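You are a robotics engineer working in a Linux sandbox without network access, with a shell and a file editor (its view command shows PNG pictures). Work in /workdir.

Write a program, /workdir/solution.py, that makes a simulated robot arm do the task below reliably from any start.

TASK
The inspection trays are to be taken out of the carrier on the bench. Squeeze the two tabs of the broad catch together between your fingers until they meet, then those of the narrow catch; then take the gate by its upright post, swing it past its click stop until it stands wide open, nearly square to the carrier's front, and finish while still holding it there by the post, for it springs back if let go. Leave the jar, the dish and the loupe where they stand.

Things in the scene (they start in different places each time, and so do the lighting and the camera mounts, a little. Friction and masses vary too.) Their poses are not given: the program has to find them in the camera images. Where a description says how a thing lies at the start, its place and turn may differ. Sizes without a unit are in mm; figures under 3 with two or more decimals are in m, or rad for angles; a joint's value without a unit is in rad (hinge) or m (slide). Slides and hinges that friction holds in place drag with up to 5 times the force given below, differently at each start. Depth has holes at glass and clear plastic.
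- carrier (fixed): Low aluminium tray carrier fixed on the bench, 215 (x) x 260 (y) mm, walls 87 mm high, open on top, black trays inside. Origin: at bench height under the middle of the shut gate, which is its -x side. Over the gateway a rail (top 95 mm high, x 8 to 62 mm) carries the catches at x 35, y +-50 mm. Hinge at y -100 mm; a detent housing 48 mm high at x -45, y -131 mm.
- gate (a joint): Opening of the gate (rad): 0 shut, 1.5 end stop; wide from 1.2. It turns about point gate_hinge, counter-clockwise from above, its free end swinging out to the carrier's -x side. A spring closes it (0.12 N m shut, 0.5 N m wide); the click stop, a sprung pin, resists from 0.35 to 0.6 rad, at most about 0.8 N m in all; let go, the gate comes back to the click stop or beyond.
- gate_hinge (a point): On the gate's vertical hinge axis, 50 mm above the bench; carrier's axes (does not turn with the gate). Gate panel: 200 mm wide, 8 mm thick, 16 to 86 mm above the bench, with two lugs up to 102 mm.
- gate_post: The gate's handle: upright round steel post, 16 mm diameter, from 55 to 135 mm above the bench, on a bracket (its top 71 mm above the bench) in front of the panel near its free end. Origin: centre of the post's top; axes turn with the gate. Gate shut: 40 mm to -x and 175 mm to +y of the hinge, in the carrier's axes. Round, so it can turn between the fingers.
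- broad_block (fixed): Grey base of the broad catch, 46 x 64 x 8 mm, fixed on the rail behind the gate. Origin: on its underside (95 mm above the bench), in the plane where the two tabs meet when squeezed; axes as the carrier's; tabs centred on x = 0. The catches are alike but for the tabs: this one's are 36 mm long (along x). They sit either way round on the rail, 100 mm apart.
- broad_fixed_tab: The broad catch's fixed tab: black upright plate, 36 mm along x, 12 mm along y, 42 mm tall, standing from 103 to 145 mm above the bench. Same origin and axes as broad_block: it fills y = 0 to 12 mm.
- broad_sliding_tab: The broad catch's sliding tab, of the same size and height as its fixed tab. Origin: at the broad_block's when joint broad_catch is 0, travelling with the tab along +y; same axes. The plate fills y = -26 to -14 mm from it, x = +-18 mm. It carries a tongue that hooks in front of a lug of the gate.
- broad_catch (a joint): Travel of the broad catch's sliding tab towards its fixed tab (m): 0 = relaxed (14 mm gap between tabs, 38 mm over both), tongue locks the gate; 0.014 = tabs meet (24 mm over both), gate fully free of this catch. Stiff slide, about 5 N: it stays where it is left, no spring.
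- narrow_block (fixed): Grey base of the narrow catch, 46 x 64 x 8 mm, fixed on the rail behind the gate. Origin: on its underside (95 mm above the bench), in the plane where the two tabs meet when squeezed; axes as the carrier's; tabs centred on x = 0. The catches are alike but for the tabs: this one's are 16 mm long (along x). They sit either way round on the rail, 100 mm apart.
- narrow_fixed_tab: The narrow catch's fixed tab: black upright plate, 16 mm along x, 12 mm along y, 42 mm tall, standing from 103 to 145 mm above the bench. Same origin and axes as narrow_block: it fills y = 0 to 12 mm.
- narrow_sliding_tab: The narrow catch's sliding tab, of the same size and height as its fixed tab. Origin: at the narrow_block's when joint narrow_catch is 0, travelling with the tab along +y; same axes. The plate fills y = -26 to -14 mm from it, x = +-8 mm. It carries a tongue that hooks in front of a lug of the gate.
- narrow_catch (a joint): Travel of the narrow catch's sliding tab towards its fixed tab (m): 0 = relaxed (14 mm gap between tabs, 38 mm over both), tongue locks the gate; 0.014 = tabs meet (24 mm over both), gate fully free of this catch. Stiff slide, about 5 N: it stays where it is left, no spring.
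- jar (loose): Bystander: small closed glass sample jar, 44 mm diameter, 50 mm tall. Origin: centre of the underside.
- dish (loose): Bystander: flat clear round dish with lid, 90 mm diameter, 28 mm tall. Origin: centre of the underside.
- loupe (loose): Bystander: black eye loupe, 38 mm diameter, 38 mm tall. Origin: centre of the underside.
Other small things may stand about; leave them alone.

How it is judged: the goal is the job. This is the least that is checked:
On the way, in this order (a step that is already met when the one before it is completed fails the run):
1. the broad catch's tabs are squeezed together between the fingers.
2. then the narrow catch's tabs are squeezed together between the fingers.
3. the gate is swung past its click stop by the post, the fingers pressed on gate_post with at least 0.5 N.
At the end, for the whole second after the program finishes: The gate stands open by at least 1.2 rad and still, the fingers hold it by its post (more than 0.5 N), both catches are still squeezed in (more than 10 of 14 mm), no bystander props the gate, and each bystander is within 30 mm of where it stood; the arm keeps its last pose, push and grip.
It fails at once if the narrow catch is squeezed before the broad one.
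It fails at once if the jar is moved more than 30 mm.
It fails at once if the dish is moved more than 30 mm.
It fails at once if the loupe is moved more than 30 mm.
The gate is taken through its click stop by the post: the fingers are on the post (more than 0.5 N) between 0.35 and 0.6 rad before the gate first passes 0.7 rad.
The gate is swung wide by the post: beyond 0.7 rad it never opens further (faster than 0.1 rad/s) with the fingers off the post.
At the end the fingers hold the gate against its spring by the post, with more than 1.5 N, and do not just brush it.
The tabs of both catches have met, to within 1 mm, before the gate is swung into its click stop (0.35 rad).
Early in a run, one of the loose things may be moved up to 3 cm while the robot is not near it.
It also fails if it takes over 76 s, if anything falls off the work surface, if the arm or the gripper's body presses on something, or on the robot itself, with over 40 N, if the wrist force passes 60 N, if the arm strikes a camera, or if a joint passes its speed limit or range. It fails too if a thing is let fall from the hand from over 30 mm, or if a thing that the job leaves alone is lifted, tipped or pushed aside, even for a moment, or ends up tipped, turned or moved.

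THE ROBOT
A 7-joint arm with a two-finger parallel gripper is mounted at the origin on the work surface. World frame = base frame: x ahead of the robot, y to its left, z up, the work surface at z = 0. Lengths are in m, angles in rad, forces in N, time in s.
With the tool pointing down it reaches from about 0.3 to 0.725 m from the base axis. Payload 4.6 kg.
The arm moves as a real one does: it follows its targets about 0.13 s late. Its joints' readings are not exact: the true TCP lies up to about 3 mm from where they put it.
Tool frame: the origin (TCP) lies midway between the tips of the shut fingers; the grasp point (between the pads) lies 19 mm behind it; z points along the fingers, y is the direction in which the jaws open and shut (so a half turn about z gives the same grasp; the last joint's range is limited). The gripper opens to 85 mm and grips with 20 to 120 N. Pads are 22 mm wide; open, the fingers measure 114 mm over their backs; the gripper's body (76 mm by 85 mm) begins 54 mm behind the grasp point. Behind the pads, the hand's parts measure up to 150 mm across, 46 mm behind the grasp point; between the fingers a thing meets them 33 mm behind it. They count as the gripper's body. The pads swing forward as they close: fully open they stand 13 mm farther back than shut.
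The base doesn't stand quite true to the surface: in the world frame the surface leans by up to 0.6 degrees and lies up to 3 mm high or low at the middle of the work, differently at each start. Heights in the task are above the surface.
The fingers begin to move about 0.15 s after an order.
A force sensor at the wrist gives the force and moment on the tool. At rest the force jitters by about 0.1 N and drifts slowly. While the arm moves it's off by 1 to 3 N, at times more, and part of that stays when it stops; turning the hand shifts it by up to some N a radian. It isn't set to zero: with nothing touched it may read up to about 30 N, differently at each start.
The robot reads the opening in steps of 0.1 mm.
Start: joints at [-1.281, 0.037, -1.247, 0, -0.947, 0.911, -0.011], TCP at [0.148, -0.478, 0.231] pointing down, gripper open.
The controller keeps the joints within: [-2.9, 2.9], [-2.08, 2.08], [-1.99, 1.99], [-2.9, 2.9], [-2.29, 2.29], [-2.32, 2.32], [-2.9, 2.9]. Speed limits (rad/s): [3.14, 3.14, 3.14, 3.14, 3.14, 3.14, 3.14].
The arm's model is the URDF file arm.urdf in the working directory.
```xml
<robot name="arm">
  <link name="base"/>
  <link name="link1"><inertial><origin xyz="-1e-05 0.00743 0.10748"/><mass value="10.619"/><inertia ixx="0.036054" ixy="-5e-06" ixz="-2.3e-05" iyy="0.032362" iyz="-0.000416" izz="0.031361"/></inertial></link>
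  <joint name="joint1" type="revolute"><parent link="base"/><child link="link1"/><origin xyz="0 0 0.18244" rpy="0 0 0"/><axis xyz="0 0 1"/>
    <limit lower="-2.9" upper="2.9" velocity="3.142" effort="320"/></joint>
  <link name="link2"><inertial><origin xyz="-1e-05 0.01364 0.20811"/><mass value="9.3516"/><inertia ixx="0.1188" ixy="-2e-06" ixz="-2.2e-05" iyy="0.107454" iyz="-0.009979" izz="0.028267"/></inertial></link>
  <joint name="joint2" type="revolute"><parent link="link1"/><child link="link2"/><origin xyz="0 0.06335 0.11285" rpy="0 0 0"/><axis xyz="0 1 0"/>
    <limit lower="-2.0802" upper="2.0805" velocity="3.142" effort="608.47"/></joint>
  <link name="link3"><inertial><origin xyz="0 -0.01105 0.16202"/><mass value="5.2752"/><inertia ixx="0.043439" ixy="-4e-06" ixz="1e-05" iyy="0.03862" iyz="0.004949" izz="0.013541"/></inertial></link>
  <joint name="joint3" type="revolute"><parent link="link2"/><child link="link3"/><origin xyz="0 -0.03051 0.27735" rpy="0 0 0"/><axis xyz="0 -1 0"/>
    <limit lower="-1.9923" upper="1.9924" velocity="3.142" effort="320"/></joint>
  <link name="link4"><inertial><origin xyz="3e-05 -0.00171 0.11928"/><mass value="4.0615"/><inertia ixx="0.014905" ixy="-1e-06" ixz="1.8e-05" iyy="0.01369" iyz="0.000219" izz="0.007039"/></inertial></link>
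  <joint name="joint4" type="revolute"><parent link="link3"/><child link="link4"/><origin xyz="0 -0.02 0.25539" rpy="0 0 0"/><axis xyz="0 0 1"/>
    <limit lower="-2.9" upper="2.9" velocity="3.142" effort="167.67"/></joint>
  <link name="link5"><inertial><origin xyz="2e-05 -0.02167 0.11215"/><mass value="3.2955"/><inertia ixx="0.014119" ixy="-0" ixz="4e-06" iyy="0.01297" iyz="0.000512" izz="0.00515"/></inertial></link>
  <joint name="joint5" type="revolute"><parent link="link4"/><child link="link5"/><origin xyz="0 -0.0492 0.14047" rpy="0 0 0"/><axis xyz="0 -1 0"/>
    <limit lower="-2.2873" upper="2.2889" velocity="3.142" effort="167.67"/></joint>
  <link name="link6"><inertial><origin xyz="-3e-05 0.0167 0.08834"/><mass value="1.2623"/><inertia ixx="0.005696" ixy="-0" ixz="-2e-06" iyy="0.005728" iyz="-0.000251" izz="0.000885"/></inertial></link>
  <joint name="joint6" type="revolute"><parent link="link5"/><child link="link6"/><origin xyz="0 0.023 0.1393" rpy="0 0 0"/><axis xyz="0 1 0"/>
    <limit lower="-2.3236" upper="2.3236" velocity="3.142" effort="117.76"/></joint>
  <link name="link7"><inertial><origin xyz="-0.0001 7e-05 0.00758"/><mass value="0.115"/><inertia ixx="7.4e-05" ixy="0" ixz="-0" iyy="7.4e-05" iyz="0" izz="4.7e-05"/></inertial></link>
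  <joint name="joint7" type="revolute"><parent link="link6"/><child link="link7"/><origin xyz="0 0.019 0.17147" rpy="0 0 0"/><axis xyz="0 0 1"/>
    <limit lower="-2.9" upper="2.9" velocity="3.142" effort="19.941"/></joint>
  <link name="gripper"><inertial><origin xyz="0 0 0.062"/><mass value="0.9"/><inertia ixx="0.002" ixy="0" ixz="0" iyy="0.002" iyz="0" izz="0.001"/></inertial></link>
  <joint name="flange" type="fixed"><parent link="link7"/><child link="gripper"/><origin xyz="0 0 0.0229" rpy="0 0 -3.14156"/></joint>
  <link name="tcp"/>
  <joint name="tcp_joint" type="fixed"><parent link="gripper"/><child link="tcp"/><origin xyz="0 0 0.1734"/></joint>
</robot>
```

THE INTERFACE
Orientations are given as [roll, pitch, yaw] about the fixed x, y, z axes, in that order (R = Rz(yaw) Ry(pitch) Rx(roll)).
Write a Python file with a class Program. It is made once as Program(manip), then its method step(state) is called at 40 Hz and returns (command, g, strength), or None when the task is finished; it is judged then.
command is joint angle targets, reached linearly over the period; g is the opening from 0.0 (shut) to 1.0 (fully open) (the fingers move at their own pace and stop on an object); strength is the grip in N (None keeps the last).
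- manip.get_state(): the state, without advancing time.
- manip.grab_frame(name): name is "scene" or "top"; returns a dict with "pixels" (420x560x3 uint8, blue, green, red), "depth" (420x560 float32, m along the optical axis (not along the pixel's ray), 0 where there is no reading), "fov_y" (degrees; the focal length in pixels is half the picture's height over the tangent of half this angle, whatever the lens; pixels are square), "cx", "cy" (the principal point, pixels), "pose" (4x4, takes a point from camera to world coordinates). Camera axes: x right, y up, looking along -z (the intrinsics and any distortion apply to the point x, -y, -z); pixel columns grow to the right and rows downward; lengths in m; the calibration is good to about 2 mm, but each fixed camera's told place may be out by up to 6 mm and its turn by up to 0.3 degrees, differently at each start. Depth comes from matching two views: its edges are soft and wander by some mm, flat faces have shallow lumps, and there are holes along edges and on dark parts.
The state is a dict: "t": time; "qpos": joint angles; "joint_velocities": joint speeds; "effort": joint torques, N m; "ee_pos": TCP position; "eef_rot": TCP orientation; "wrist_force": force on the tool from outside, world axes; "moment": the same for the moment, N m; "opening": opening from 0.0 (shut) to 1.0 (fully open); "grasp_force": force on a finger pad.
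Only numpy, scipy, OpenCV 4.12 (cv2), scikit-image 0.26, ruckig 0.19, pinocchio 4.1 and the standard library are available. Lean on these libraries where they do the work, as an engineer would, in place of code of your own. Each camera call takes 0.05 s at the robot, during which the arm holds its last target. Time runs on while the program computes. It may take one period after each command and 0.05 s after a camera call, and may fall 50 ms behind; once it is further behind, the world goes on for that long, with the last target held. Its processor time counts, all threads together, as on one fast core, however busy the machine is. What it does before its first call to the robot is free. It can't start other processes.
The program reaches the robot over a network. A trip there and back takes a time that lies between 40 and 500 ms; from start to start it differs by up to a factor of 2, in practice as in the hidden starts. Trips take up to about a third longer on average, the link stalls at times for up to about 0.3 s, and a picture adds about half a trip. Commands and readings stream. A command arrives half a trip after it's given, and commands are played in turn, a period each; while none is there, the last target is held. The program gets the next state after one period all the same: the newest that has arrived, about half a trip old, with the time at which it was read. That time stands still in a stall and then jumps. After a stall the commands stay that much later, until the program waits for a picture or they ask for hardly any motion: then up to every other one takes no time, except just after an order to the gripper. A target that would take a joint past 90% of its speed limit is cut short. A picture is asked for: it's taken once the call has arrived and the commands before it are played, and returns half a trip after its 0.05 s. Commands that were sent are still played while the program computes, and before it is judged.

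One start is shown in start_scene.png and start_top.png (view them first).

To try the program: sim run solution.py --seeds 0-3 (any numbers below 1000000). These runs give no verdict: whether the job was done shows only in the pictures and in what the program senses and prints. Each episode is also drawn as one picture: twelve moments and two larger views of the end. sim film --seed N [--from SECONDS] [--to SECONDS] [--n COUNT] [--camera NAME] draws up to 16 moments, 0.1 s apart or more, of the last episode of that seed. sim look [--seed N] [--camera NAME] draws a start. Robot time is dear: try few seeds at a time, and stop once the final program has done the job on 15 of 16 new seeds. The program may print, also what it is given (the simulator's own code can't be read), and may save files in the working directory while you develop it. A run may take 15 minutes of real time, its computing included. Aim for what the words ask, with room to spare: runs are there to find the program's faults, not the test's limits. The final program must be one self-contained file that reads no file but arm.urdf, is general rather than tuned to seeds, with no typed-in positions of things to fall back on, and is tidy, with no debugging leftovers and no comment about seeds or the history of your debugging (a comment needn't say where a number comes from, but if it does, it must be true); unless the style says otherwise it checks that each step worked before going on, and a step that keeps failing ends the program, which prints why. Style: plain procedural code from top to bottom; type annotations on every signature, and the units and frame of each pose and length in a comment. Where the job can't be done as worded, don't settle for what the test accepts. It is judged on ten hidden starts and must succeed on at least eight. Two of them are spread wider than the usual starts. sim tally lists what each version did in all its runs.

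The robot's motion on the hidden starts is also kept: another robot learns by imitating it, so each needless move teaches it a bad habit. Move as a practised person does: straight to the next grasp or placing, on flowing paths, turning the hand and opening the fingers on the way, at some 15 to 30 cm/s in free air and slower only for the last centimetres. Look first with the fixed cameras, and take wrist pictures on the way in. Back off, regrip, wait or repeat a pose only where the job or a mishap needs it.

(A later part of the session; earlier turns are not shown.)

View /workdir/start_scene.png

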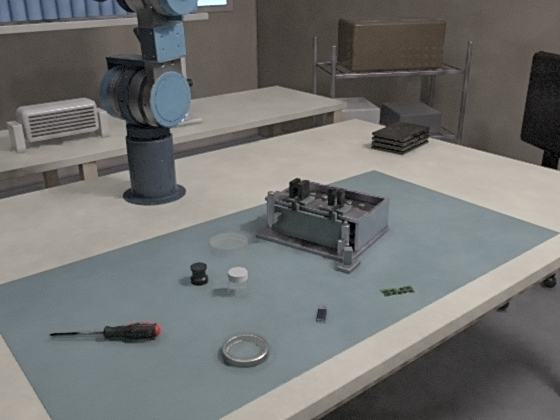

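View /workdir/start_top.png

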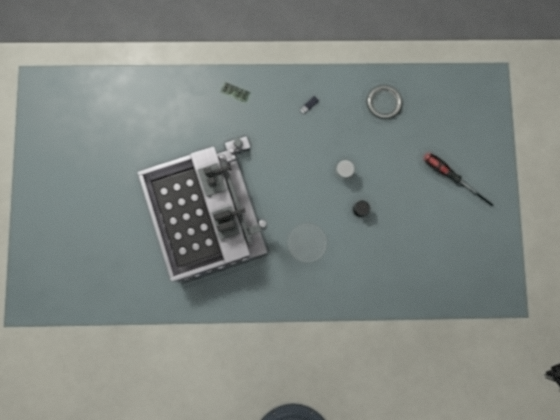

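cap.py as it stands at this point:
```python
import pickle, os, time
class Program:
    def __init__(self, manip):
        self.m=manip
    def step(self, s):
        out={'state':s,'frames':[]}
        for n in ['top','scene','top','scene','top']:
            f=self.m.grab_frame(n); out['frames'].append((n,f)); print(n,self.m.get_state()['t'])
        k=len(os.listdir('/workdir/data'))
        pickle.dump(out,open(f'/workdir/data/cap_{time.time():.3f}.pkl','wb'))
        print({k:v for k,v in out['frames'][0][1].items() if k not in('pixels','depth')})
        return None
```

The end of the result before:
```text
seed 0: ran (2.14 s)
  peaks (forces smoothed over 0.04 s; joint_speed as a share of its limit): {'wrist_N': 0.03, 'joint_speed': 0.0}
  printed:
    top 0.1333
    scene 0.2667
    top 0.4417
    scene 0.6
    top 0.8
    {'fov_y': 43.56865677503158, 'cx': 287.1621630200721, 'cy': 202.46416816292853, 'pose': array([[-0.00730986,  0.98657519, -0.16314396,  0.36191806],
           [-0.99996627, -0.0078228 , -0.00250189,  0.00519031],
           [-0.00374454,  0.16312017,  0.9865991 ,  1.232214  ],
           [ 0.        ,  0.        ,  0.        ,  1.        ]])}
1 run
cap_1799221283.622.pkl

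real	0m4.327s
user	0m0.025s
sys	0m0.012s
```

```bash
cd /workdir; sim run cap.py --seeds 1-13 | grep -E "seed|top 0|top 1|top 2" | paste -s | fold -w 200; ls data; cat > v.py <<'E'
import pickle,glob,numpy as np,cv2
def load(i): return pickle.load(open(sorted(glob.glob('data/cap_*.pkl'))[i],'rb'))
def cloud(f):
    d=f['depth']; h,w=d.shape; fl=h/2/np.tan(np.radians(f['fov_y'])/2)
    v,u=np.mgrid[:h,:w]
    P=np.stack([(u-f['cx'])/fl*d,-(v-f['cy'])/fl*d,-d],-1)
    return P@f['pose'][:3,:3].T+f['pose'][:3,3], d>0
E
python -c "
from v import *
D=load(0); print(D['state'])
for n,f in D['frames'][:2]: print({k:v for k,v in f.items() if k not in('pixels','depth')})
rows=[]
for n,f in D['frames'][:4]:
    P,ok=cloud(f)
    c=cv2.applyColorMap(np.clip((P[...,2]+.01)/.17*255,0,255).astype(np.uint8),cv2.COLORMAP_TURBO); c[~ok]=0
    sl=np.s_[90:260,110:310] if n=='top' else np.s_[140:310,240:440]
    rows.append(np.vstack([cv2.resize(x[sl],None,fx=3,fy=3,interpolation=cv2.INTER_NEAREST) for x in (f['pixels'],c)]))
cv2.imwrite('m.png',np.hstack(rows[:3]))
"
```

View /workdir/m.png

```text
seed 1: ran (2.13 s)	    top 0.1167	    top 0.4667	    top 0.7917	seed 2: ran (2.4 s)	    top 0.2333	    top 0.6333	    top 1.05	seed 3: ran (2.16 s)	    top 0.1333	    top 0.4833	
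    top 0.8167	seed 4: ran (1.96 s)	    top 0.1083	    top 0.35	    top 0.6333	seed 5: ran (2.28 s)	    top 0.1083	    top 0.625	    top 0.9417	seed 6: ran (2.09 s)	    top 0.125	
    top 0.4417	    top 0.7583	seed 7: ran (2.05 s)	    top 0.125	    top 0.4083	    top 0.7167	seed 8: ran (2.04 s)	    top 0.1333	    top 0.425	    top 0.7167	seed 9: ran (2.0 s)	
    top 0.1167	    top 0.4	    top 0.6667	seed 10: ran (1.97 s)	    top 0.1	    top 0.3667	    top 0.6417	seed 11: ran (2.2 s)	    top 0.125	    top 0.4833	    top 0.8583	seed 12:
 ran (1.98 s)	    top 0.1	    top 0.3833	    top 0.6583	seed 13: ran (2.11 s)	    top 0.1333	    top 0.4583	    top 0.775
cap_1799221283.622.pkl
cap_1799221299.558.pkl
cap_1799221299.928.pkl
cap_1799221300.001.pkl
cap_1799221300.294.pkl
cap_1799221304.329.pkl
cap_1799221304.811.pkl
cap_1799221304.841.pkl
cap_1799221305.237.pkl
cap_1799221309.078.pkl
cap_1799221309.543.pkl
cap_1799221309.612.pkl
cap_1799221309.976.pkl
cap_1799221313.152.pkl
{'t': 0.0, 'qpos': array([-1.28130186e+00,  3.71788057e-02, -1.24720670e+00,  5.97526112e-05,
       -9.47190530e-01,  9.10691332e-01, -1.12950454e-02]), 'joint_velocities': array([-7.58873166e-04, -1.92671764e-04, -1.09889310e-03, -1.25015035e-04,
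        1.08500961e-03,  1.54008636e-03,  6.45960651e-05]), 'effort': array([-1.41678131e-01, -5.02567438e+01,  4.82728602e+01, -2.44290422e+00,
        7.17004398e+00, -1.38578169e-02,  3.78871154e-02]), 'ee_pos': array([ 0.14810155, -0.47736025,  0.23101989]), 'eef_rot': array([-3.14152774e+00,  6.74023542e-04, -1.27002379e+00]), 'wrist_force': array([ 2.67917253,  5.03742757, -8.43055003]), 'moment': array([ 0.16853275, -0.01092272,  0.04571291]), 'grasp_force': 0.0, 'opening': 1.0005386416861828}
{'fov_y': 43.56865677503158, 'cx': 287.1621630200721, 'cy': 202.46416816292853, 'pose': array([[-0.00730986,  0.98657519, -0.16314396,  0.36191806],
       [-0.99996627, -0.0078228 , -0.00250189,  0.00519031],
       [-0.00374454,  0.16312017,  0.9865991 ,  1.232214  ],
       [ 0.        ,  0.        ,  0.        ,  1.        ]])}
{'fov_y': 40.22628378385261, 'cx': 275.23059771074793, 'cy': 208.28725860298402, 'pose': array([[ 0.60452818, -0.33086651,  0.72461923,  1.45530526],
       [ 0.79654711,  0.24235704, -0.55387343, -0.67844286],
       [ 0.0076416 ,  0.91202545,  0.41006242,  0.62240062],
       [ 0.        ,  0.        ,  0.        ,  1.        ]])}
```

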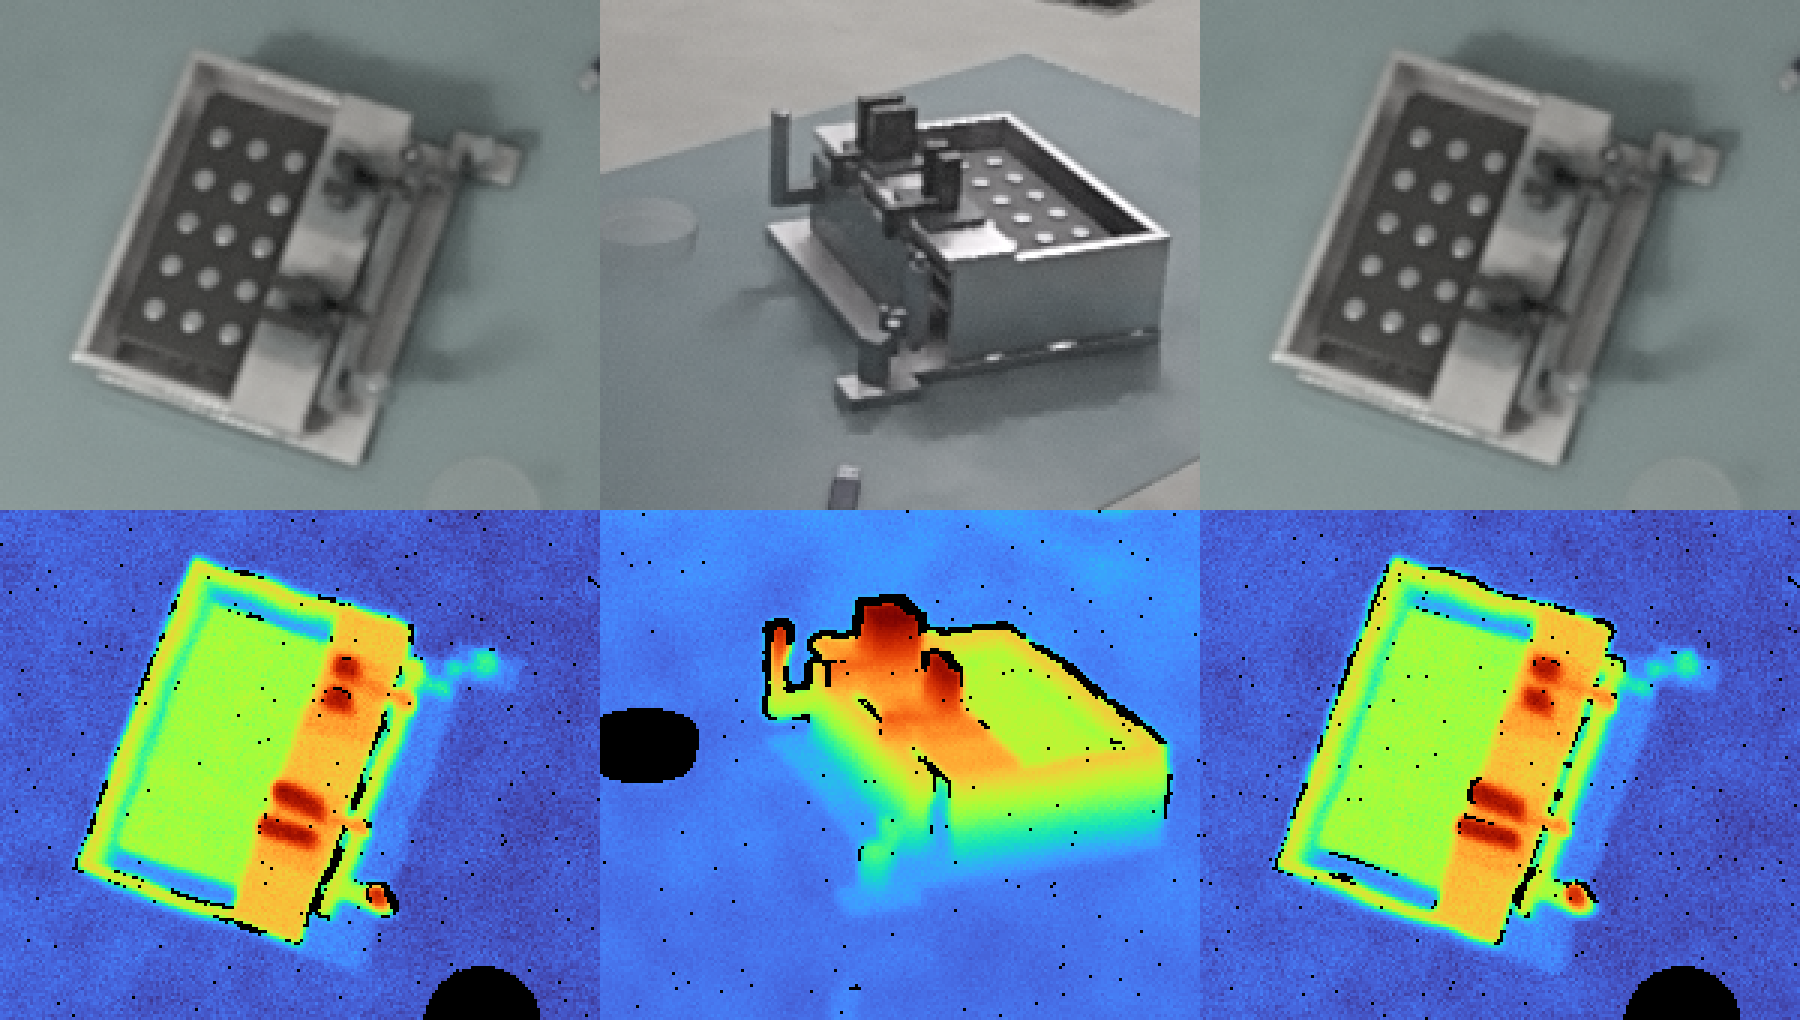

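```bash
cd /workdir; cat > a.py <<'E'
from v import *
from scipy import ndimage as ni
def plane(P,ok):
    m=ok&(abs(P[...,2])<.025)&(P[...,0]>.2)&(P[...,0]<.8)&(abs(P[...,1])<.55)
    Q=P[m][::7]; A=np.c_[Q[:,:2],np.ones(len(Q))]; k=np.ones(len(Q),bool)
    for t in(.008,.004,.003):
        c=np.linalg.lstsq(A[k],Q[k,2],rcond=None)[0]; k=abs(A@c-Q[:,2])<t
    return c
def coarse(f):
    P,ok=cloud(f); c=plane(P,ok); H=P[...,2]-P[...,:2]@c[:2]-c[2]
    m=ok&(H>.06)&(H<.16)
    L,n=ni.label(ni.binary_closing(m,iterations=2)); k=np.argmax(np.bincount(L[L>0])); m&=L==k
    rail=P[m&(H>.091)&(H<.107)][:,:2]; tabs=P[m&(H>.125)][:,:2]; allp=P[m][:,:2]
    (cx,cy),(w,h),a=cv2.minAreaRect((P[m&(H>.078)&(H<.1)][:,:2]*1000).astype(np.float32))
    a=np.radians(a); cen=np.array([cx,cy])/1e3
    d=cen-tabs.mean(0); yaw=max([a+i*np.pi/2 for i in range(4)],key=lambda y:np.cos(y)*d[0]+np.sin(y)*d[1])
    return cen,yaw,c,(w,h)
if __name__=='__main__':
  ims=[]
  for i in range(14):
    D=load(i); f=D['frames'][0][1]; cen,yaw,c,wh=coarse(f); Ps,oks=cloud(D['frames'][1][1]); cs=plane(Ps,oks)
    print(i,cen.round(3),np.degrees(yaw).round(1)%360,np.round(wh),(c*1e3).round(1),(cs*1e3).round(1),((c-cs)@[*cen,1]*1e3).round(1))
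    R=np.array([[np.cos(yaw),-np.sin(yaw)],[np.sin(yaw),np.cos(yaw)]])
    Q=[]
    for n,f in D['frames']:
        if n!='top':continue
        P,ok=cloud(f);P=P[ok]; Q.append(np.c_[(P[:,:2]-cen)@R,P[:,2]-P[:,:2]@c[:2]-c[2]])
    Q=np.vstack(Q); Q=Q[np.argsort(Q[:,2])]
    im=np.zeros((170,170)); u=((Q[:,0]+.2)/.002).astype(int); v=((.17-Q[:,1])/.002).astype(int); k=(u>=0)&(u<170)&(v>=0)&(v<170)
    im[v[k],u[k]]=Q[k,2]
    ims.append(cv2.resize(cv2.applyColorMap(np.clip(im/.16*255,0,255).astype(np.uint8),cv2.COLORMAP_TURBO),None,fx=2,fy=2,interpolation=0))
  ims.append(ims[0]*0)
  cv2.imwrite('m.png',np.vstack([np.hstack(ims[5*i:5*i+5]) for i in range(3)]))
E
python a.py
```

View /workdir/m.png

```text
0 [0.621 0.196] 72.2 [227. 251.] [0.3 7.2 5.6] [-3.   8.1 16.3] -8.7
1 [0.535 0.221] 95.2 [254. 232.] [-8.7  4.5  2.2] [-6.2  1.9  2.1] -0.7
2 [0.531 0.216] 94.8 [253. 231.] [-6.7 -1.7  3.2] [-8.4 -0.7 13.1] -9.2
3 [0.63  0.094] 67.9 [231. 257.] [10.7 -0.4 -5.6] [ 13.1   1.6 -14. ] 6.6
4 [0.58  0.249] 89.4 [233. 252.] [6.8 7.4 1.6] [ 3.2 12.1 -0.1] 2.6
5 [0.58  0.221] 83.5 [233. 256.] [ 0.4  9.3 -2.7] [-2.7  6.3  1.6] -1.8
6 [0.541 0.31 ] 95.2 [256. 230.] [ 9.2  7.  -2.5] [2.9 8.9 5.3] -5.0
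7 [0.567 0.284] 84.8 [232. 256.] [-5.6 -2.2  3.1] [-5.5  2.6  7.2] -5.6
8 [0.452 0.417] 110.6 [254. 233.] [-2.4 -0.9  4. ] [-0.3 -5.4 -6.9] 11.9
9 [0.578 0.235] 88.6 [222. 253.] [-4.9 -3.9  1.8] [-2.8  0.9  3.1] -3.7
10 [0.662 0.032] 56.9 [229. 255.] [-6.9  7.4  6.3] [-3.4  4.3  3.3] 0.8
11 [0.696 0.099] 43.7 [229. 252.] [ 2.7 -3.9 -0.9] [ 2.8 -4.  -5.1] 4.1
12 [0.67  0.214] 51.2 [232. 254.] [10.6 -1.5 -4.8] [ 11.   -7.6 -12.5] 8.7
13 [0.563 0.355] 84.7 [230. 251.] [-1.1  2.3  6.8] [-2.1  1.1  0.1] 7.7
```

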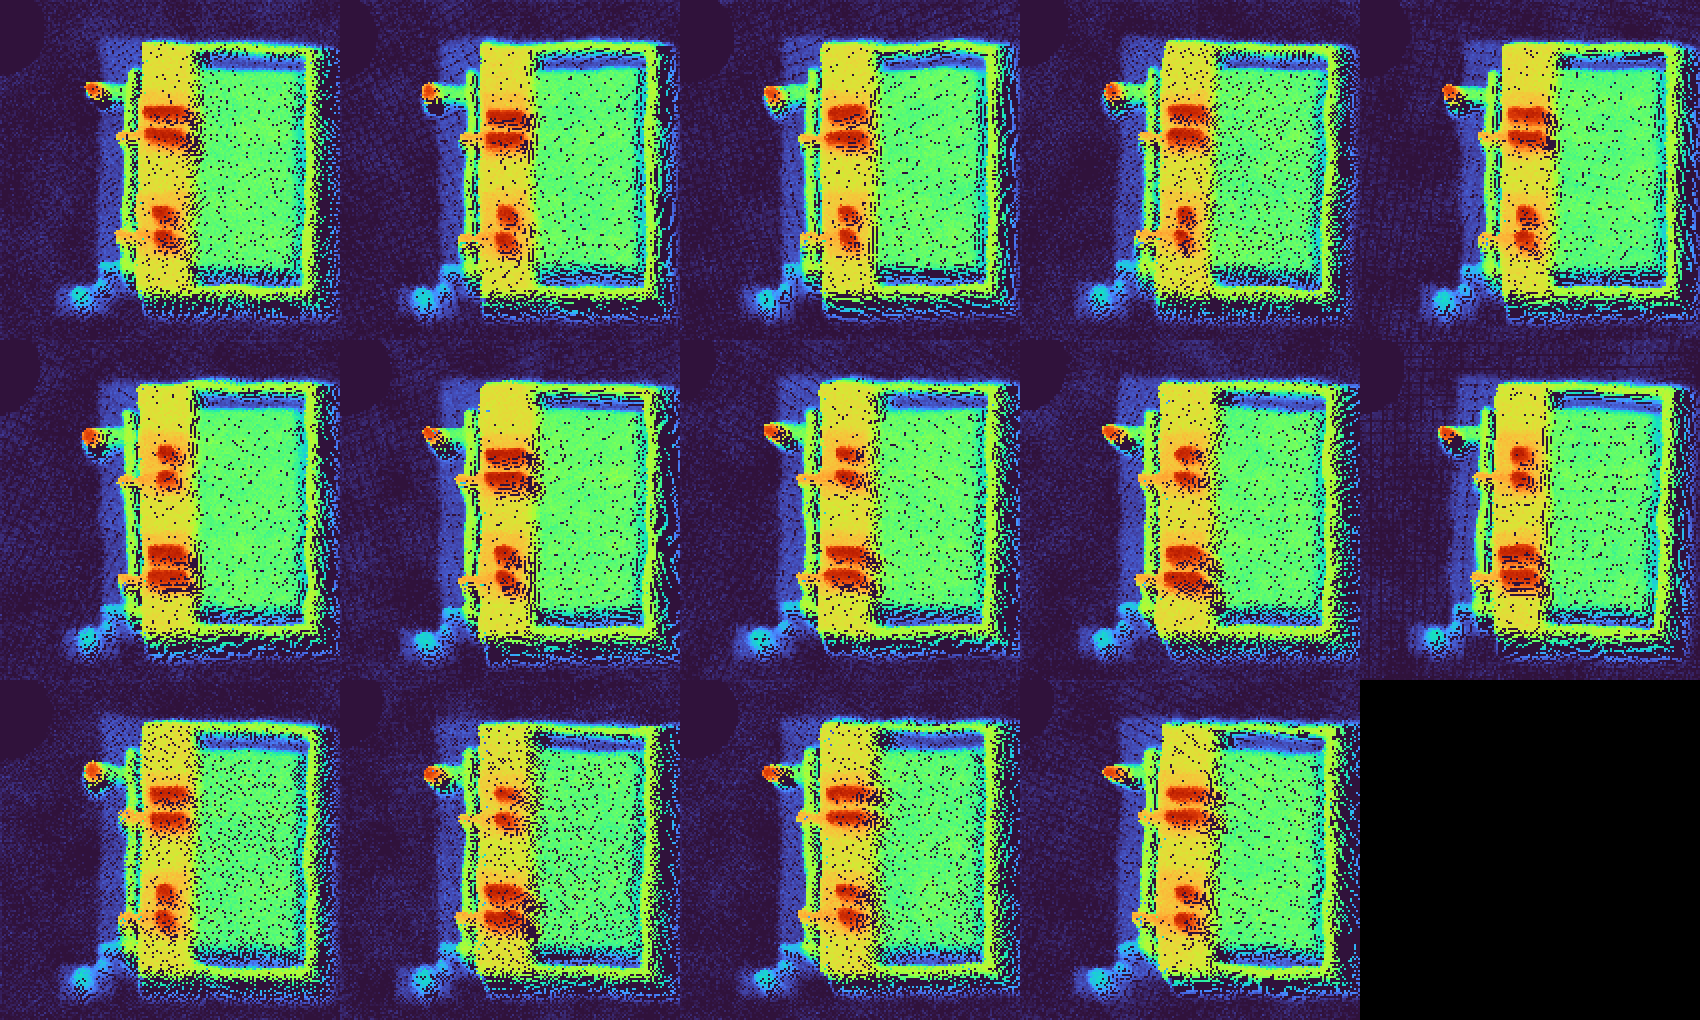

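```bash
cd /workdir; cat > b.py <<'E'
from a import *
from scipy.optimize import least_squares
def boxes(side,xb=.215,yw=.124,t=.008):
    B=[(.008,.062,-yw,yw,.085,.095),(-.004,.004,-.1,.1,.016,.086),
       (.008,xb,yw-t,yw,0,.087),(.008,xb,-yw,-yw+t,0,.087),(xb-t,xb,-yw,yw,0,.087)]
    for y,l in((side*.05,.018),(-side*.05,.008)):
        B+=[(.035-l,.035+l,y,y+.012,.103,.145),(.035-l,.035+l,y-.026,y-.014,.103,.145),(.012,.058,y-.032,y+.032,.095,.103)]
    return np.array(B)
def sdf(Q,B):
    c=(B[:,::2]+B[:,1::2])/2;h=(B[:,1::2]-B[:,::2])/2
    d=abs(Q[:,None]-c)-h
    s=(np.linalg.norm(np.maximum(d,0),axis=2)+np.minimum(d.max(2),0)).min(1)
    d=np.c_[np.hypot(Q[:,0]+.04,Q[:,1]-.075)-.008,abs(Q[:,2]-.095)-.04]
    return np.minimum(s,np.linalg.norm(np.maximum(d,0),axis=1)+np.minimum(d.max(1),0))
def loc(P,p):
    c,s=np.cos(p[2]),np.sin(p[2]); return np.c_[(P[:,:2]-p[:2])@np.array([[c,-s],[s,c]]),P[:,2]]
def level(f):
    P,ok=cloud(f);c=plane(P,ok);P=P[ok];H=P[:,2]-P[:,:2]@c[:2]-c[2]
    return np.c_[P[:,:2]+H[:,None]*c[:2],H],c
if __name__=='__main__':
  agg={'top':[],'scene':[]}
  for i in range(14):
    D=load(i); cen,yaw,c,wh=coarse(D['frames'][0][1])
    p0=np.r_[cen-.103*np.array([np.cos(yaw),np.sin(yaw)]),yaw]
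    Q=loc(level(D['frames'][0][1])[0],p0); T=Q[(Q[:,2]>.13)&(Q[:,2]<.16)&(abs(Q[:,0]-.035)<.04)&(abs(Q[:,1])<.1)]; side=1 if (T[:,1]>0).mean()>.5 else -1
    res=[]
    for n,f in D['frames']:
        P,c=level(f);Q=loc(P,p0); near=(Q[:,0]>-.09)&(Q[:,0]<.26)&(abs(Q[:,1])<.17)&(Q[:,2]<.17)
        k=near&((Q[:,2]>.08) if n=='top' else (Q[:,2]>.025)&((Q[:,2]>.08)|(sdf(Q,boxes(side))<.012)))
        X=P[k][::2]
        r=least_squares(lambda p:sdf(loc(X,p[:3]),boxes(side,*p[3:])),np.r_[p0,.215,.124],loss='cauchy',f_scale=.002,x_scale=[1,1,8,1,1])
        res.append(r.x); agg[n].append(loc(P[near],r.x[:3]))
    res=np.array(res); m=res[::2].mean(0)
    print(i,side,'top sd',(res[::2].std(0)[:3]*1e3).round(1),'dims',(m[3:]*1e3).round(1),(res[1::2].mean(0)[3:]*1e3).round(1),'scene-top',((res[1::2].mean(0)-m)[:3]*1e3).round(1),'coarse',((p0-m[:3])*1e3).round(1))
  ims=[]
  for n in agg:
    Q=np.vstack(agg[n]); row=[]
    for lo,hi in((.02,.06),(.082,.1),(.11,.16)):
        k=(Q[:,2]>lo)&(Q[:,2]<hi); Hh=np.histogram2d(-Q[k,1],Q[k,0],bins=[300,320],range=[[-.15,.15],[-.08,.24]])[0]
        im=cv2.resize(cv2.applyColorMap(np.clip(Hh/np.percentile(Hh[Hh>0],97)*255,0,255).astype(np.uint8),cv2.COLORMAP_VIRIDIS),None,fx=2,fy=2,interpolation=0)
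        for b in boxes(1): cv2.rectangle(im,(int((b[0]+.08)*2000),int((.15-b[2])*2000)),(int((b[1]+.08)*2000),int((.15-b[3])*2000)),(0,0,255))
        cv2.circle(im,(80,150),16,(0,0,255))
        row.append(im)
    ims.append(np.hstack(row))
  cv2.imwrite('m.png',np.vstack(ims))
E
python b.py
```

View /workdir/m.png

```text
0 1 top sd [0.1 0.2 2.2] dims [179.7 121.7] [194.4 124.2] scene-top [ -5.3 -11.3 -13.7] coarse [ -7.8 -32.2  13.8]
1 1 top sd [0.4 0.6 3.8] dims [178.9 122.2] [185.9 135.2] scene-top [  5.3 -15.3  -1.9] coarse [  3.8 -34.4   1.2]
2 1 top sd [ 0.6  0.4 13.5] dims [179.2 122.3] [181.8 121. ] scene-top [ 2.7 -1.2 11.8] coarse [  4.6 -34.8   6.4]
3 1 top sd [0.6 1.2 3.4] dims [181.9 122.5] [185.2 122. ] scene-top [-2.6 -2.6 -4.1] coarse [-10.5 -30.4  26.7]
4 1 top sd [0.2 0.5 2.8] dims [178.9 122.4] [188.  121.1] scene-top [ 0.  -7.5  4.7] coarse [ -0.6 -35.4   5.5]
5 -1 top sd [0.4 1.  6.6] dims [178.2 122.5] [187.8 121.6] scene-top [  3.6 -12.2  21.6] coarse [ -3.3 -35.9  -1.2]
6 1 top sd [0.3 0.1 3.8] dims [178.8 123.7] [180.6 132.6] scene-top [ 4.6 -1.6  3.2] coarse [  2.2 -34.2  15.3]
7 -1 top sd [0.3 0.9 8. ] dims [179.8 123.2] [189.7 126.8] scene-top [-0.2 -8.2 -5.6] coarse [ -1.1 -33.7  19.3]
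8 -1 top sd [0.3 0.1 5.9] dims [178.7 123.9] [184.7 125.7] scene-top [  3.9  -0.6 -12. ] coarse [ 12.6 -31.1  14.4]
9 -1 top sd [0.1 0.5 9.4] dims [185.2 122.6] [192.1 126. ] scene-top [-3.1 -7.2 15.9] coarse [  1.9 -27.2  27.8]
10 1 top sd [0.3 0.2 2.8] dims [178.1 122.8] [178.9 125.6] scene-top [ 1.8  4.3 10.9] coarse [-17.1 -30.9  21. ]
11 -1 top sd [0.3 0.5 3. ] dims [180.6 120.8] [189.1 127.8] scene-top [-1.  -7.9 14.7] coarse [-23.4 -23.7  15.1]
12 1 top sd [0.2 0.1 0.9] dims [177.  121.5] [185.4 125.4] scene-top [-1.5 -6.9 12.8] coarse [-22.5 -27.7   0.9]
13 1 top sd [0.3 0.3 3.4] dims [179.3 121. ] [189.6 122.8] scene-top [ -4.8  -8.8 -20.4] coarse [ -2.2 -32.9  16.6]
```

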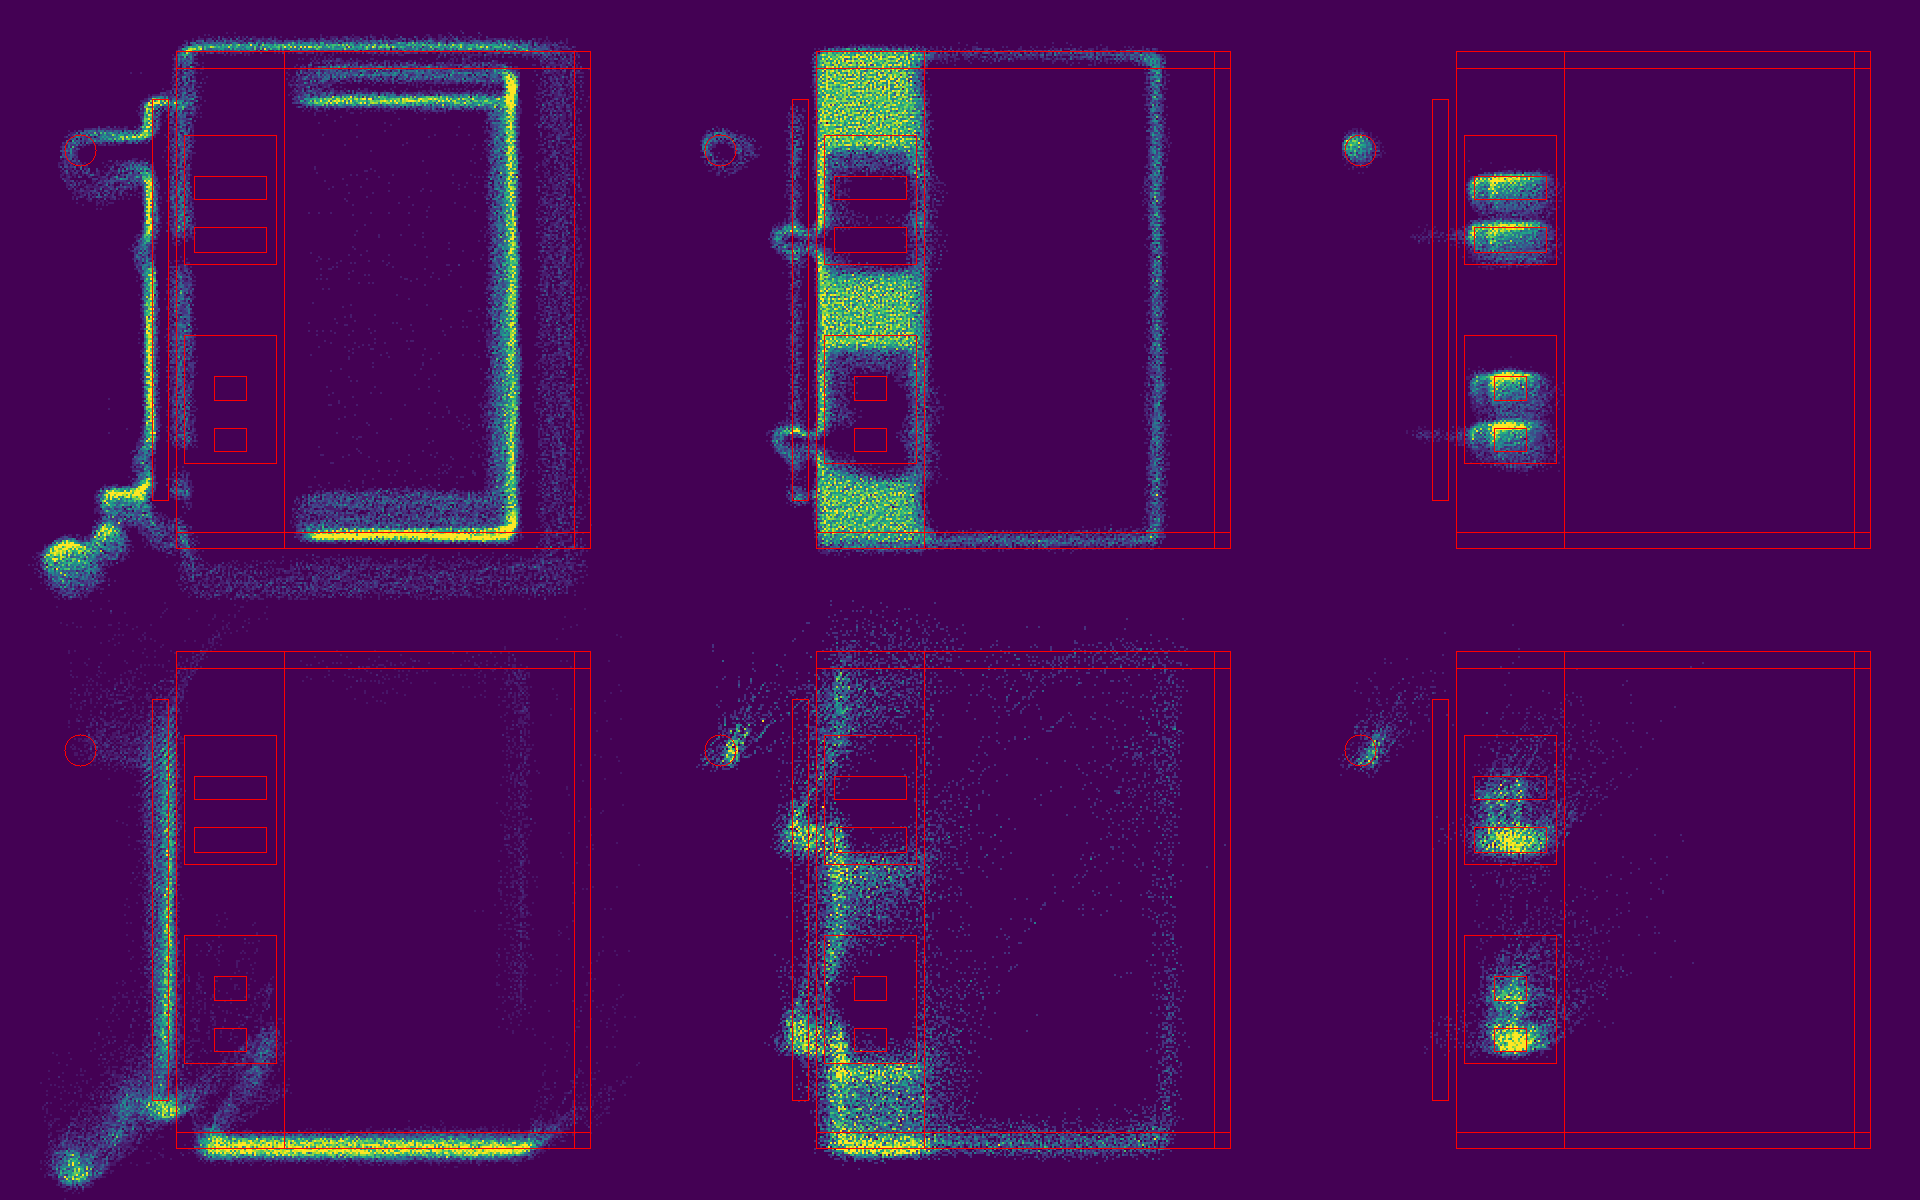

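```bash
cd /workdir; cat > c.py <<'E'
from a import *
import time
def boxes(side,xb=.176,yw=.124,t=.008,x0=.008,tz=.073,ty=.1,tx=.16,zw=.087):
    B=[(.008,.062,-yw,yw,.087,.095),(-.004,.004,-.1,.1,.016,.086),
       (x0,xb,yw-t,yw,0,zw),(x0,xb,-yw,-yw+t,0,zw),(xb-t,xb,-yw,yw,0,zw),(.012,tx,-ty,ty,0,tz),(-.035,.18,-.13,.13,0,.008),
       (-.047,-.033,.068,.082,.055,.135),(-.04,0,.068,.082,.059,.071),(-.055,-.035,-.141,-.121,0,.048)]
    for y,l in((side*.05,.018),(-side*.05,.008)):
        B+=[(.035-l,.035+l,y,y+.012,.103,.145),(.035-l,.035+l,y-.026,y-.014,.103,.145),(.012,.058,y-.032,y+.032,.095,.103),(-.012,.03,y-.024,y-.014,.103,.111)]
    return np.array(B)
def Rz(a): return np.array([[np.cos(a),-np.sin(a),0],[np.sin(a),np.cos(a),0],[0,0,1]])
def prep(f,p0):
    P,ok=cloud(f);c=plane(P,ok);H=P[...,2]-P[...,:2]@c[:2]-c[2]
    eye=f['pose'][:3,3]; rays=(P-eye)
    g=dict(f);g['depth']=np.ones_like(f['depth']); rays=cloud(g)[0]-eye
    rays[...,2]-=rays[...,:2]@c[:2]; eye=eye-[0,0,eye[:2]@c[:2]+c[2]]
    C=np.array([[x,y,z] for x in(-.06,.19) for y in(-.145,.135) for z in(0,.14)])@Rz(p0[2]).T+[*p0[:2],0]
    C=(C-f['pose'][:3,3])@f['pose'][:3,:3]; fl=210/np.tan(np.radians(f['fov_y'])/2)
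    u=f['cx']+fl*C[:,0]/-C[:,2]; v=f['cy']-fl*C[:,1]/-C[:,2]
    sl=np.s_[max(int(v.min()),0):int(v.max()),max(int(u.min()),0):int(u.max())]
    return eye,rays[sl],f['depth'][sl],c
def render(eye,rays,p,B,sig):
    R=Rz(p[2]); e=(eye-[*p[:2],0])@R; inv=(1/(rays@R)).astype(np.float32).transpose(2,0,1).copy()
    d=np.float32(-e[2])*inv[2]
    for b in (B.reshape(-1,3,2)-e[:,None]).astype(np.float32):
        t0=b[:,0,None,None]*inv;t1=b[:,1,None,None]*inv
        a=np.minimum(t0,t1).max(0); z=np.maximum(t0,t1).min(0)
        d=np.where((a<z)&(a<d),a,d)
    return cv2.GaussianBlur(d,(0,0),sig)
def fit(eye,rays,depth,p,fun,steps,it=5):
    ok=depth>0;p=p.copy()
    for i in range(it):
        r=(depth-fun(p))[ok]
        J=np.array([(fun(p+s)-fun(p-s))[ok]/2 for s in np.diag(steps)]).T
        w=1/(1+(r/.008)**2)/(1+(J[:,:2]**2).sum(1)/.004**2)
        p+=np.linalg.solve(J.T@(J*w[:,None])+1e-9*np.eye(len(p)),J.T@(w*r))*steps
    return p,np.mean(np.log1p((r/.004)**2))
if __name__=='__main__':
  ims=[];out=[]
  for i in range(14):
    D=load(i); cen,yaw,c,wh=coarse(D['frames'][0][1])
    p0=np.r_[cen-.069*np.array([np.cos(yaw),np.sin(yaw)]),yaw]
    eye,rays,depth,c=prep(D['frames'][0][1],p0)
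    sc=[fit(eye,rays,depth,p0,lambda p:render(eye,rays,p,boxes(s),1.2),[.002,.002,.015]) for s in(1,-1)]
    side=1 if sc[0][1]<sc[1][1] else -1; p0=sc[(1-side)//2][0]
    res=[]
    for k,(n,f) in enumerate(D['frames']):
        eye,rays,depth,c=prep(f,p0)
        p,cost=fit(eye,rays,depth,p0,lambda p:render(eye,rays,p,boxes(side),1.2),[.002,.002,.015],8); res.append(p)
        if k<2 and i in(0,1,8,11):
            r=depth-render(eye,rays,p,boxes(side),1.2); im=cv2.applyColorMap(np.clip(128+r/.03*128,0,255).astype(np.uint8),cv2.COLORMAP_TURBO);im[depth==0]=0
            ims.append(cv2.resize(im,(480,480),interpolation=0))
    res=np.array(res); m=res[::2].mean(0); out.append((side,m,res[1::2].mean(0)))
    print(i,side,np.round([s[1] for s in sc],3),'top sd',(res[::2].std(0)[:3]*1e3).round(1),'scene sd',(res[1::2].std(0)[:3]*1e3).round(1),'scene-top',(((res[1::2].mean(0)-m)[:3]@Rz(m[2]))*1e3).round(1))
  pickle.dump(out,open('fits.pkl','wb'))
  cv2.imwrite('m.png',np.vstack([np.hstack(ims[::2]),np.hstack(ims[1::2])]))
  t=time.time();render(eye,rays,p,boxes(side),1.2);print(time.time()-t,depth.shape)
E
python c.py
```

View /workdir/m.png

```text
0 1 [0.825 0.878] top sd [0.2 0.2 3.1] scene sd [0.1 0.3 1.2] scene-top [-3.   0.1  9.1]
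1 1 [1.08  1.129] top sd [0.5 0.1 1.9] scene sd [0.1 0.1 0.2] scene-top [-10.2  -6.8   2.1]
2 1 [1.082 1.15 ] top sd [0.1 0.2 0.2] scene sd [0.  0.4 2.7] scene-top [2.7 1.  1.7]
3 1 [0.806 0.86 ] top sd [0.2 0.1 1.8] scene sd [0.1 0.1 2.2] scene-top [ 3.6  4.  -9.2]
4 1 [1.176 1.238] top sd [0.1 0.3 0.8] scene sd [0.  0.1 0.4] scene-top [ 2.2  3.8 -2.7]
5 -1 [1.067 1.011] top sd [0.3 0.1 3.9] scene sd [0.4 0.5 3.5] scene-top [-1.4 -0.3  2. ]
6 1 [1.052 1.126] top sd [0.  0.1 0.8] scene sd [0.1 0.4 4.5] scene-top [ 2.3 -6.1 -4.5]
7 -1 [1.021 0.975] top sd [0.2 0.  1.4] scene sd [0.2 0.  3.9] scene-top [  0.3  -3.2 -11.1]
8 -1 [0.89  0.853] top sd [0.2 0.1 3.5] scene sd [0.2 0.1 0.8] scene-top [ 2.1 -5.5 -3.6]
9 -1 [1.253 1.196] top sd [0.2 0.1 0.9] scene sd [0.  0.1 2.9] scene-top [1.1 9.4 4.7]
10 1 [0.78  0.822] top sd [0.2 0.2 2.1] scene sd [0.1 0.1 0. ] scene-top [6.4 0.7 8.6]
11 -1 [1.025 0.99 ] top sd [0.2 0.2 1.5] scene sd [0.1 0.1 0.1] scene-top [-0.9 -3.8  7.9]
12 1 [0.782 0.81 ] top sd [0.4 0.2 2.1] scene sd [0.  0.2 0.8] scene-top [ 0.1 -3.7 -1.5]
13 1 [1.041 1.098] top sd [0.1 0.3 2.1] scene sd [0.2 0.3 1.5] scene-top [-1.7  3.5 -3.5]
0.002321481704711914 (140, 142)
```

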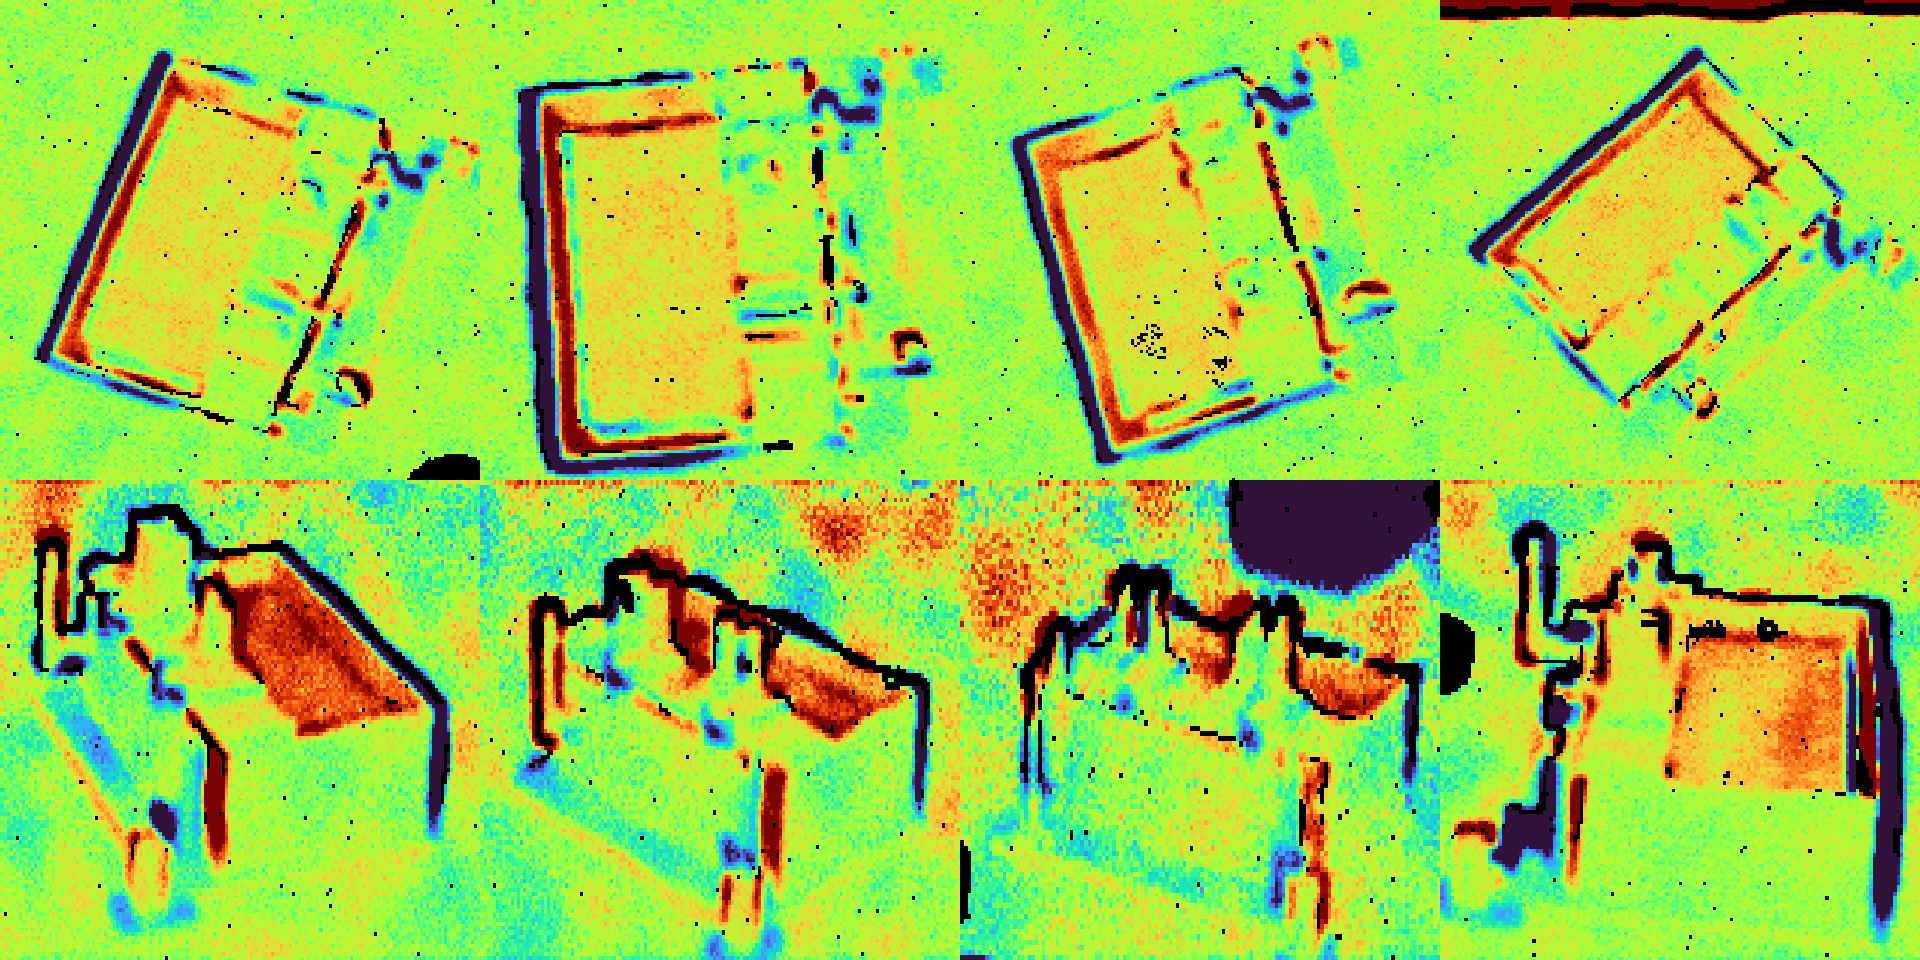

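```bash
cd /workdir; cat > d.py <<'E'
from c import *
F=pickle.load(open('fits.pkl','rb'));A=[]
for i in range(14):
    D=load(i);side,m,_=F[i]
    eye,rays,depth,c=prep(D['frames'][0][1],m)
    p0=np.r_[m,.182,.124,.008,.015,.067,.097,.16,.087]
    p,cost=fit(eye,rays,depth,p0,lambda p:render(eye,rays,p[:3],boxes(side,*p[3:]),1.2),np.r_[.002,.002,.015,[.002]*8],12)
    A.append(p-np.r_[m,[0]*8]);print((A[-1]*1e3).round(1),np.round([cost]+[np.mean(np.log1p(((depth-render(eye,rays,p[:3],boxes(side,*p[3:]),s))[depth>0]/.004)**2)) for s in(.8,1,1.5,2)],3))
print(np.median(A,0)*1e3)
E
python d.py
```

```text
[  0.2  -0.4   4.2 184.7 125.2   7.5  13.4  67.3 100.1 166.6  86. ] [0.515 0.556 0.529 0.53  0.612]
[ -0.2  -0.    2.1 184.3 125.5   6.9   0.8  66.7 100.1 166.9  87.1] [0.626 0.689 0.648 0.641 0.756]
[ 1.000e-01  1.000e-01 -4.000e-01  1.857e+02  1.260e+02  8.600e+00
  1.220e+01  6.730e+01  1.002e+02  1.668e+02  8.440e+01] [0.626 0.69  0.646 0.641 0.764]
[-3.000e-01  1.000e-01 -4.500e+00  1.835e+02  1.257e+02  7.500e+00
  1.430e+01  6.720e+01  1.000e+02  1.662e+02  8.480e+01] [0.527 0.558 0.534 0.548 0.635]
[  0.   -0.6   4.  186.  126.2   7.7  21.7  66.6  99.8 167.8  84.1] [0.606 0.656 0.619 0.625 0.754]
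[  0.   -0.2  -1.1 185.2 125.7   8.3   7.8  67.3  99.5 166.4  84.2] [0.614 0.654 0.626 0.626 0.722]
[  0.3  -0.4  -1.2 185.4 126.7   8.1  14.2  67.7 100.3 167.6  83.2] [0.681 0.71  0.689 0.694 0.789]
[ -0.3  -0.3  -0.7 186.7 126.5   9.3  10.9  68.   99.1 166.7  83.3] [0.6   0.642 0.614 0.614 0.703]
[ 1.000e-01 -5.000e-01  1.900e+00  1.857e+02  1.265e+02  8.900e+00
  1.170e+01  6.710e+01  9.980e+01  1.664e+02  8.400e+01] [0.528 0.555 0.536 0.537 0.606]
[ -0.9  -0.   -7.2 186.3 125.8   9.2  13.4  67.2  99.  166.3  83.7] [0.633 0.688 0.651 0.648 0.759]
[ -0.2  -0.3   2.2 184.8 126.    7.7  10.6  66.5  99.5 166.9  85.1] [0.496 0.536 0.509 0.504 0.579]
[ -0.8   0.2  -6.  185.3 125.2   8.4  10.5  66.3  98.8 167.2  84.2] [0.666 0.698 0.677 0.676 0.746]
[-4.000e-01 -1.000e-01 -4.000e-01  1.850e+02  1.266e+02  8.700e+00
  1.380e+01  6.690e+01  9.880e+01  1.656e+02  8.370e+01] [0.51  0.54  0.52  0.516 0.58 ]
[  0.3  -0.8  11.2 186.6 125.5   8.7  14.   67.2  98.7 166.7  83.9] [0.628 0.676 0.647 0.632 0.705]
[-8.21583160e-02 -2.52720866e-01 -3.88239725e-01  1.85350158e+02
  1.25924565e+02  8.31319447e+00  1.27657380e+01  6.71955738e+01
  9.96406145e+01  1.66692457e+02  8.41624512e+01]
```

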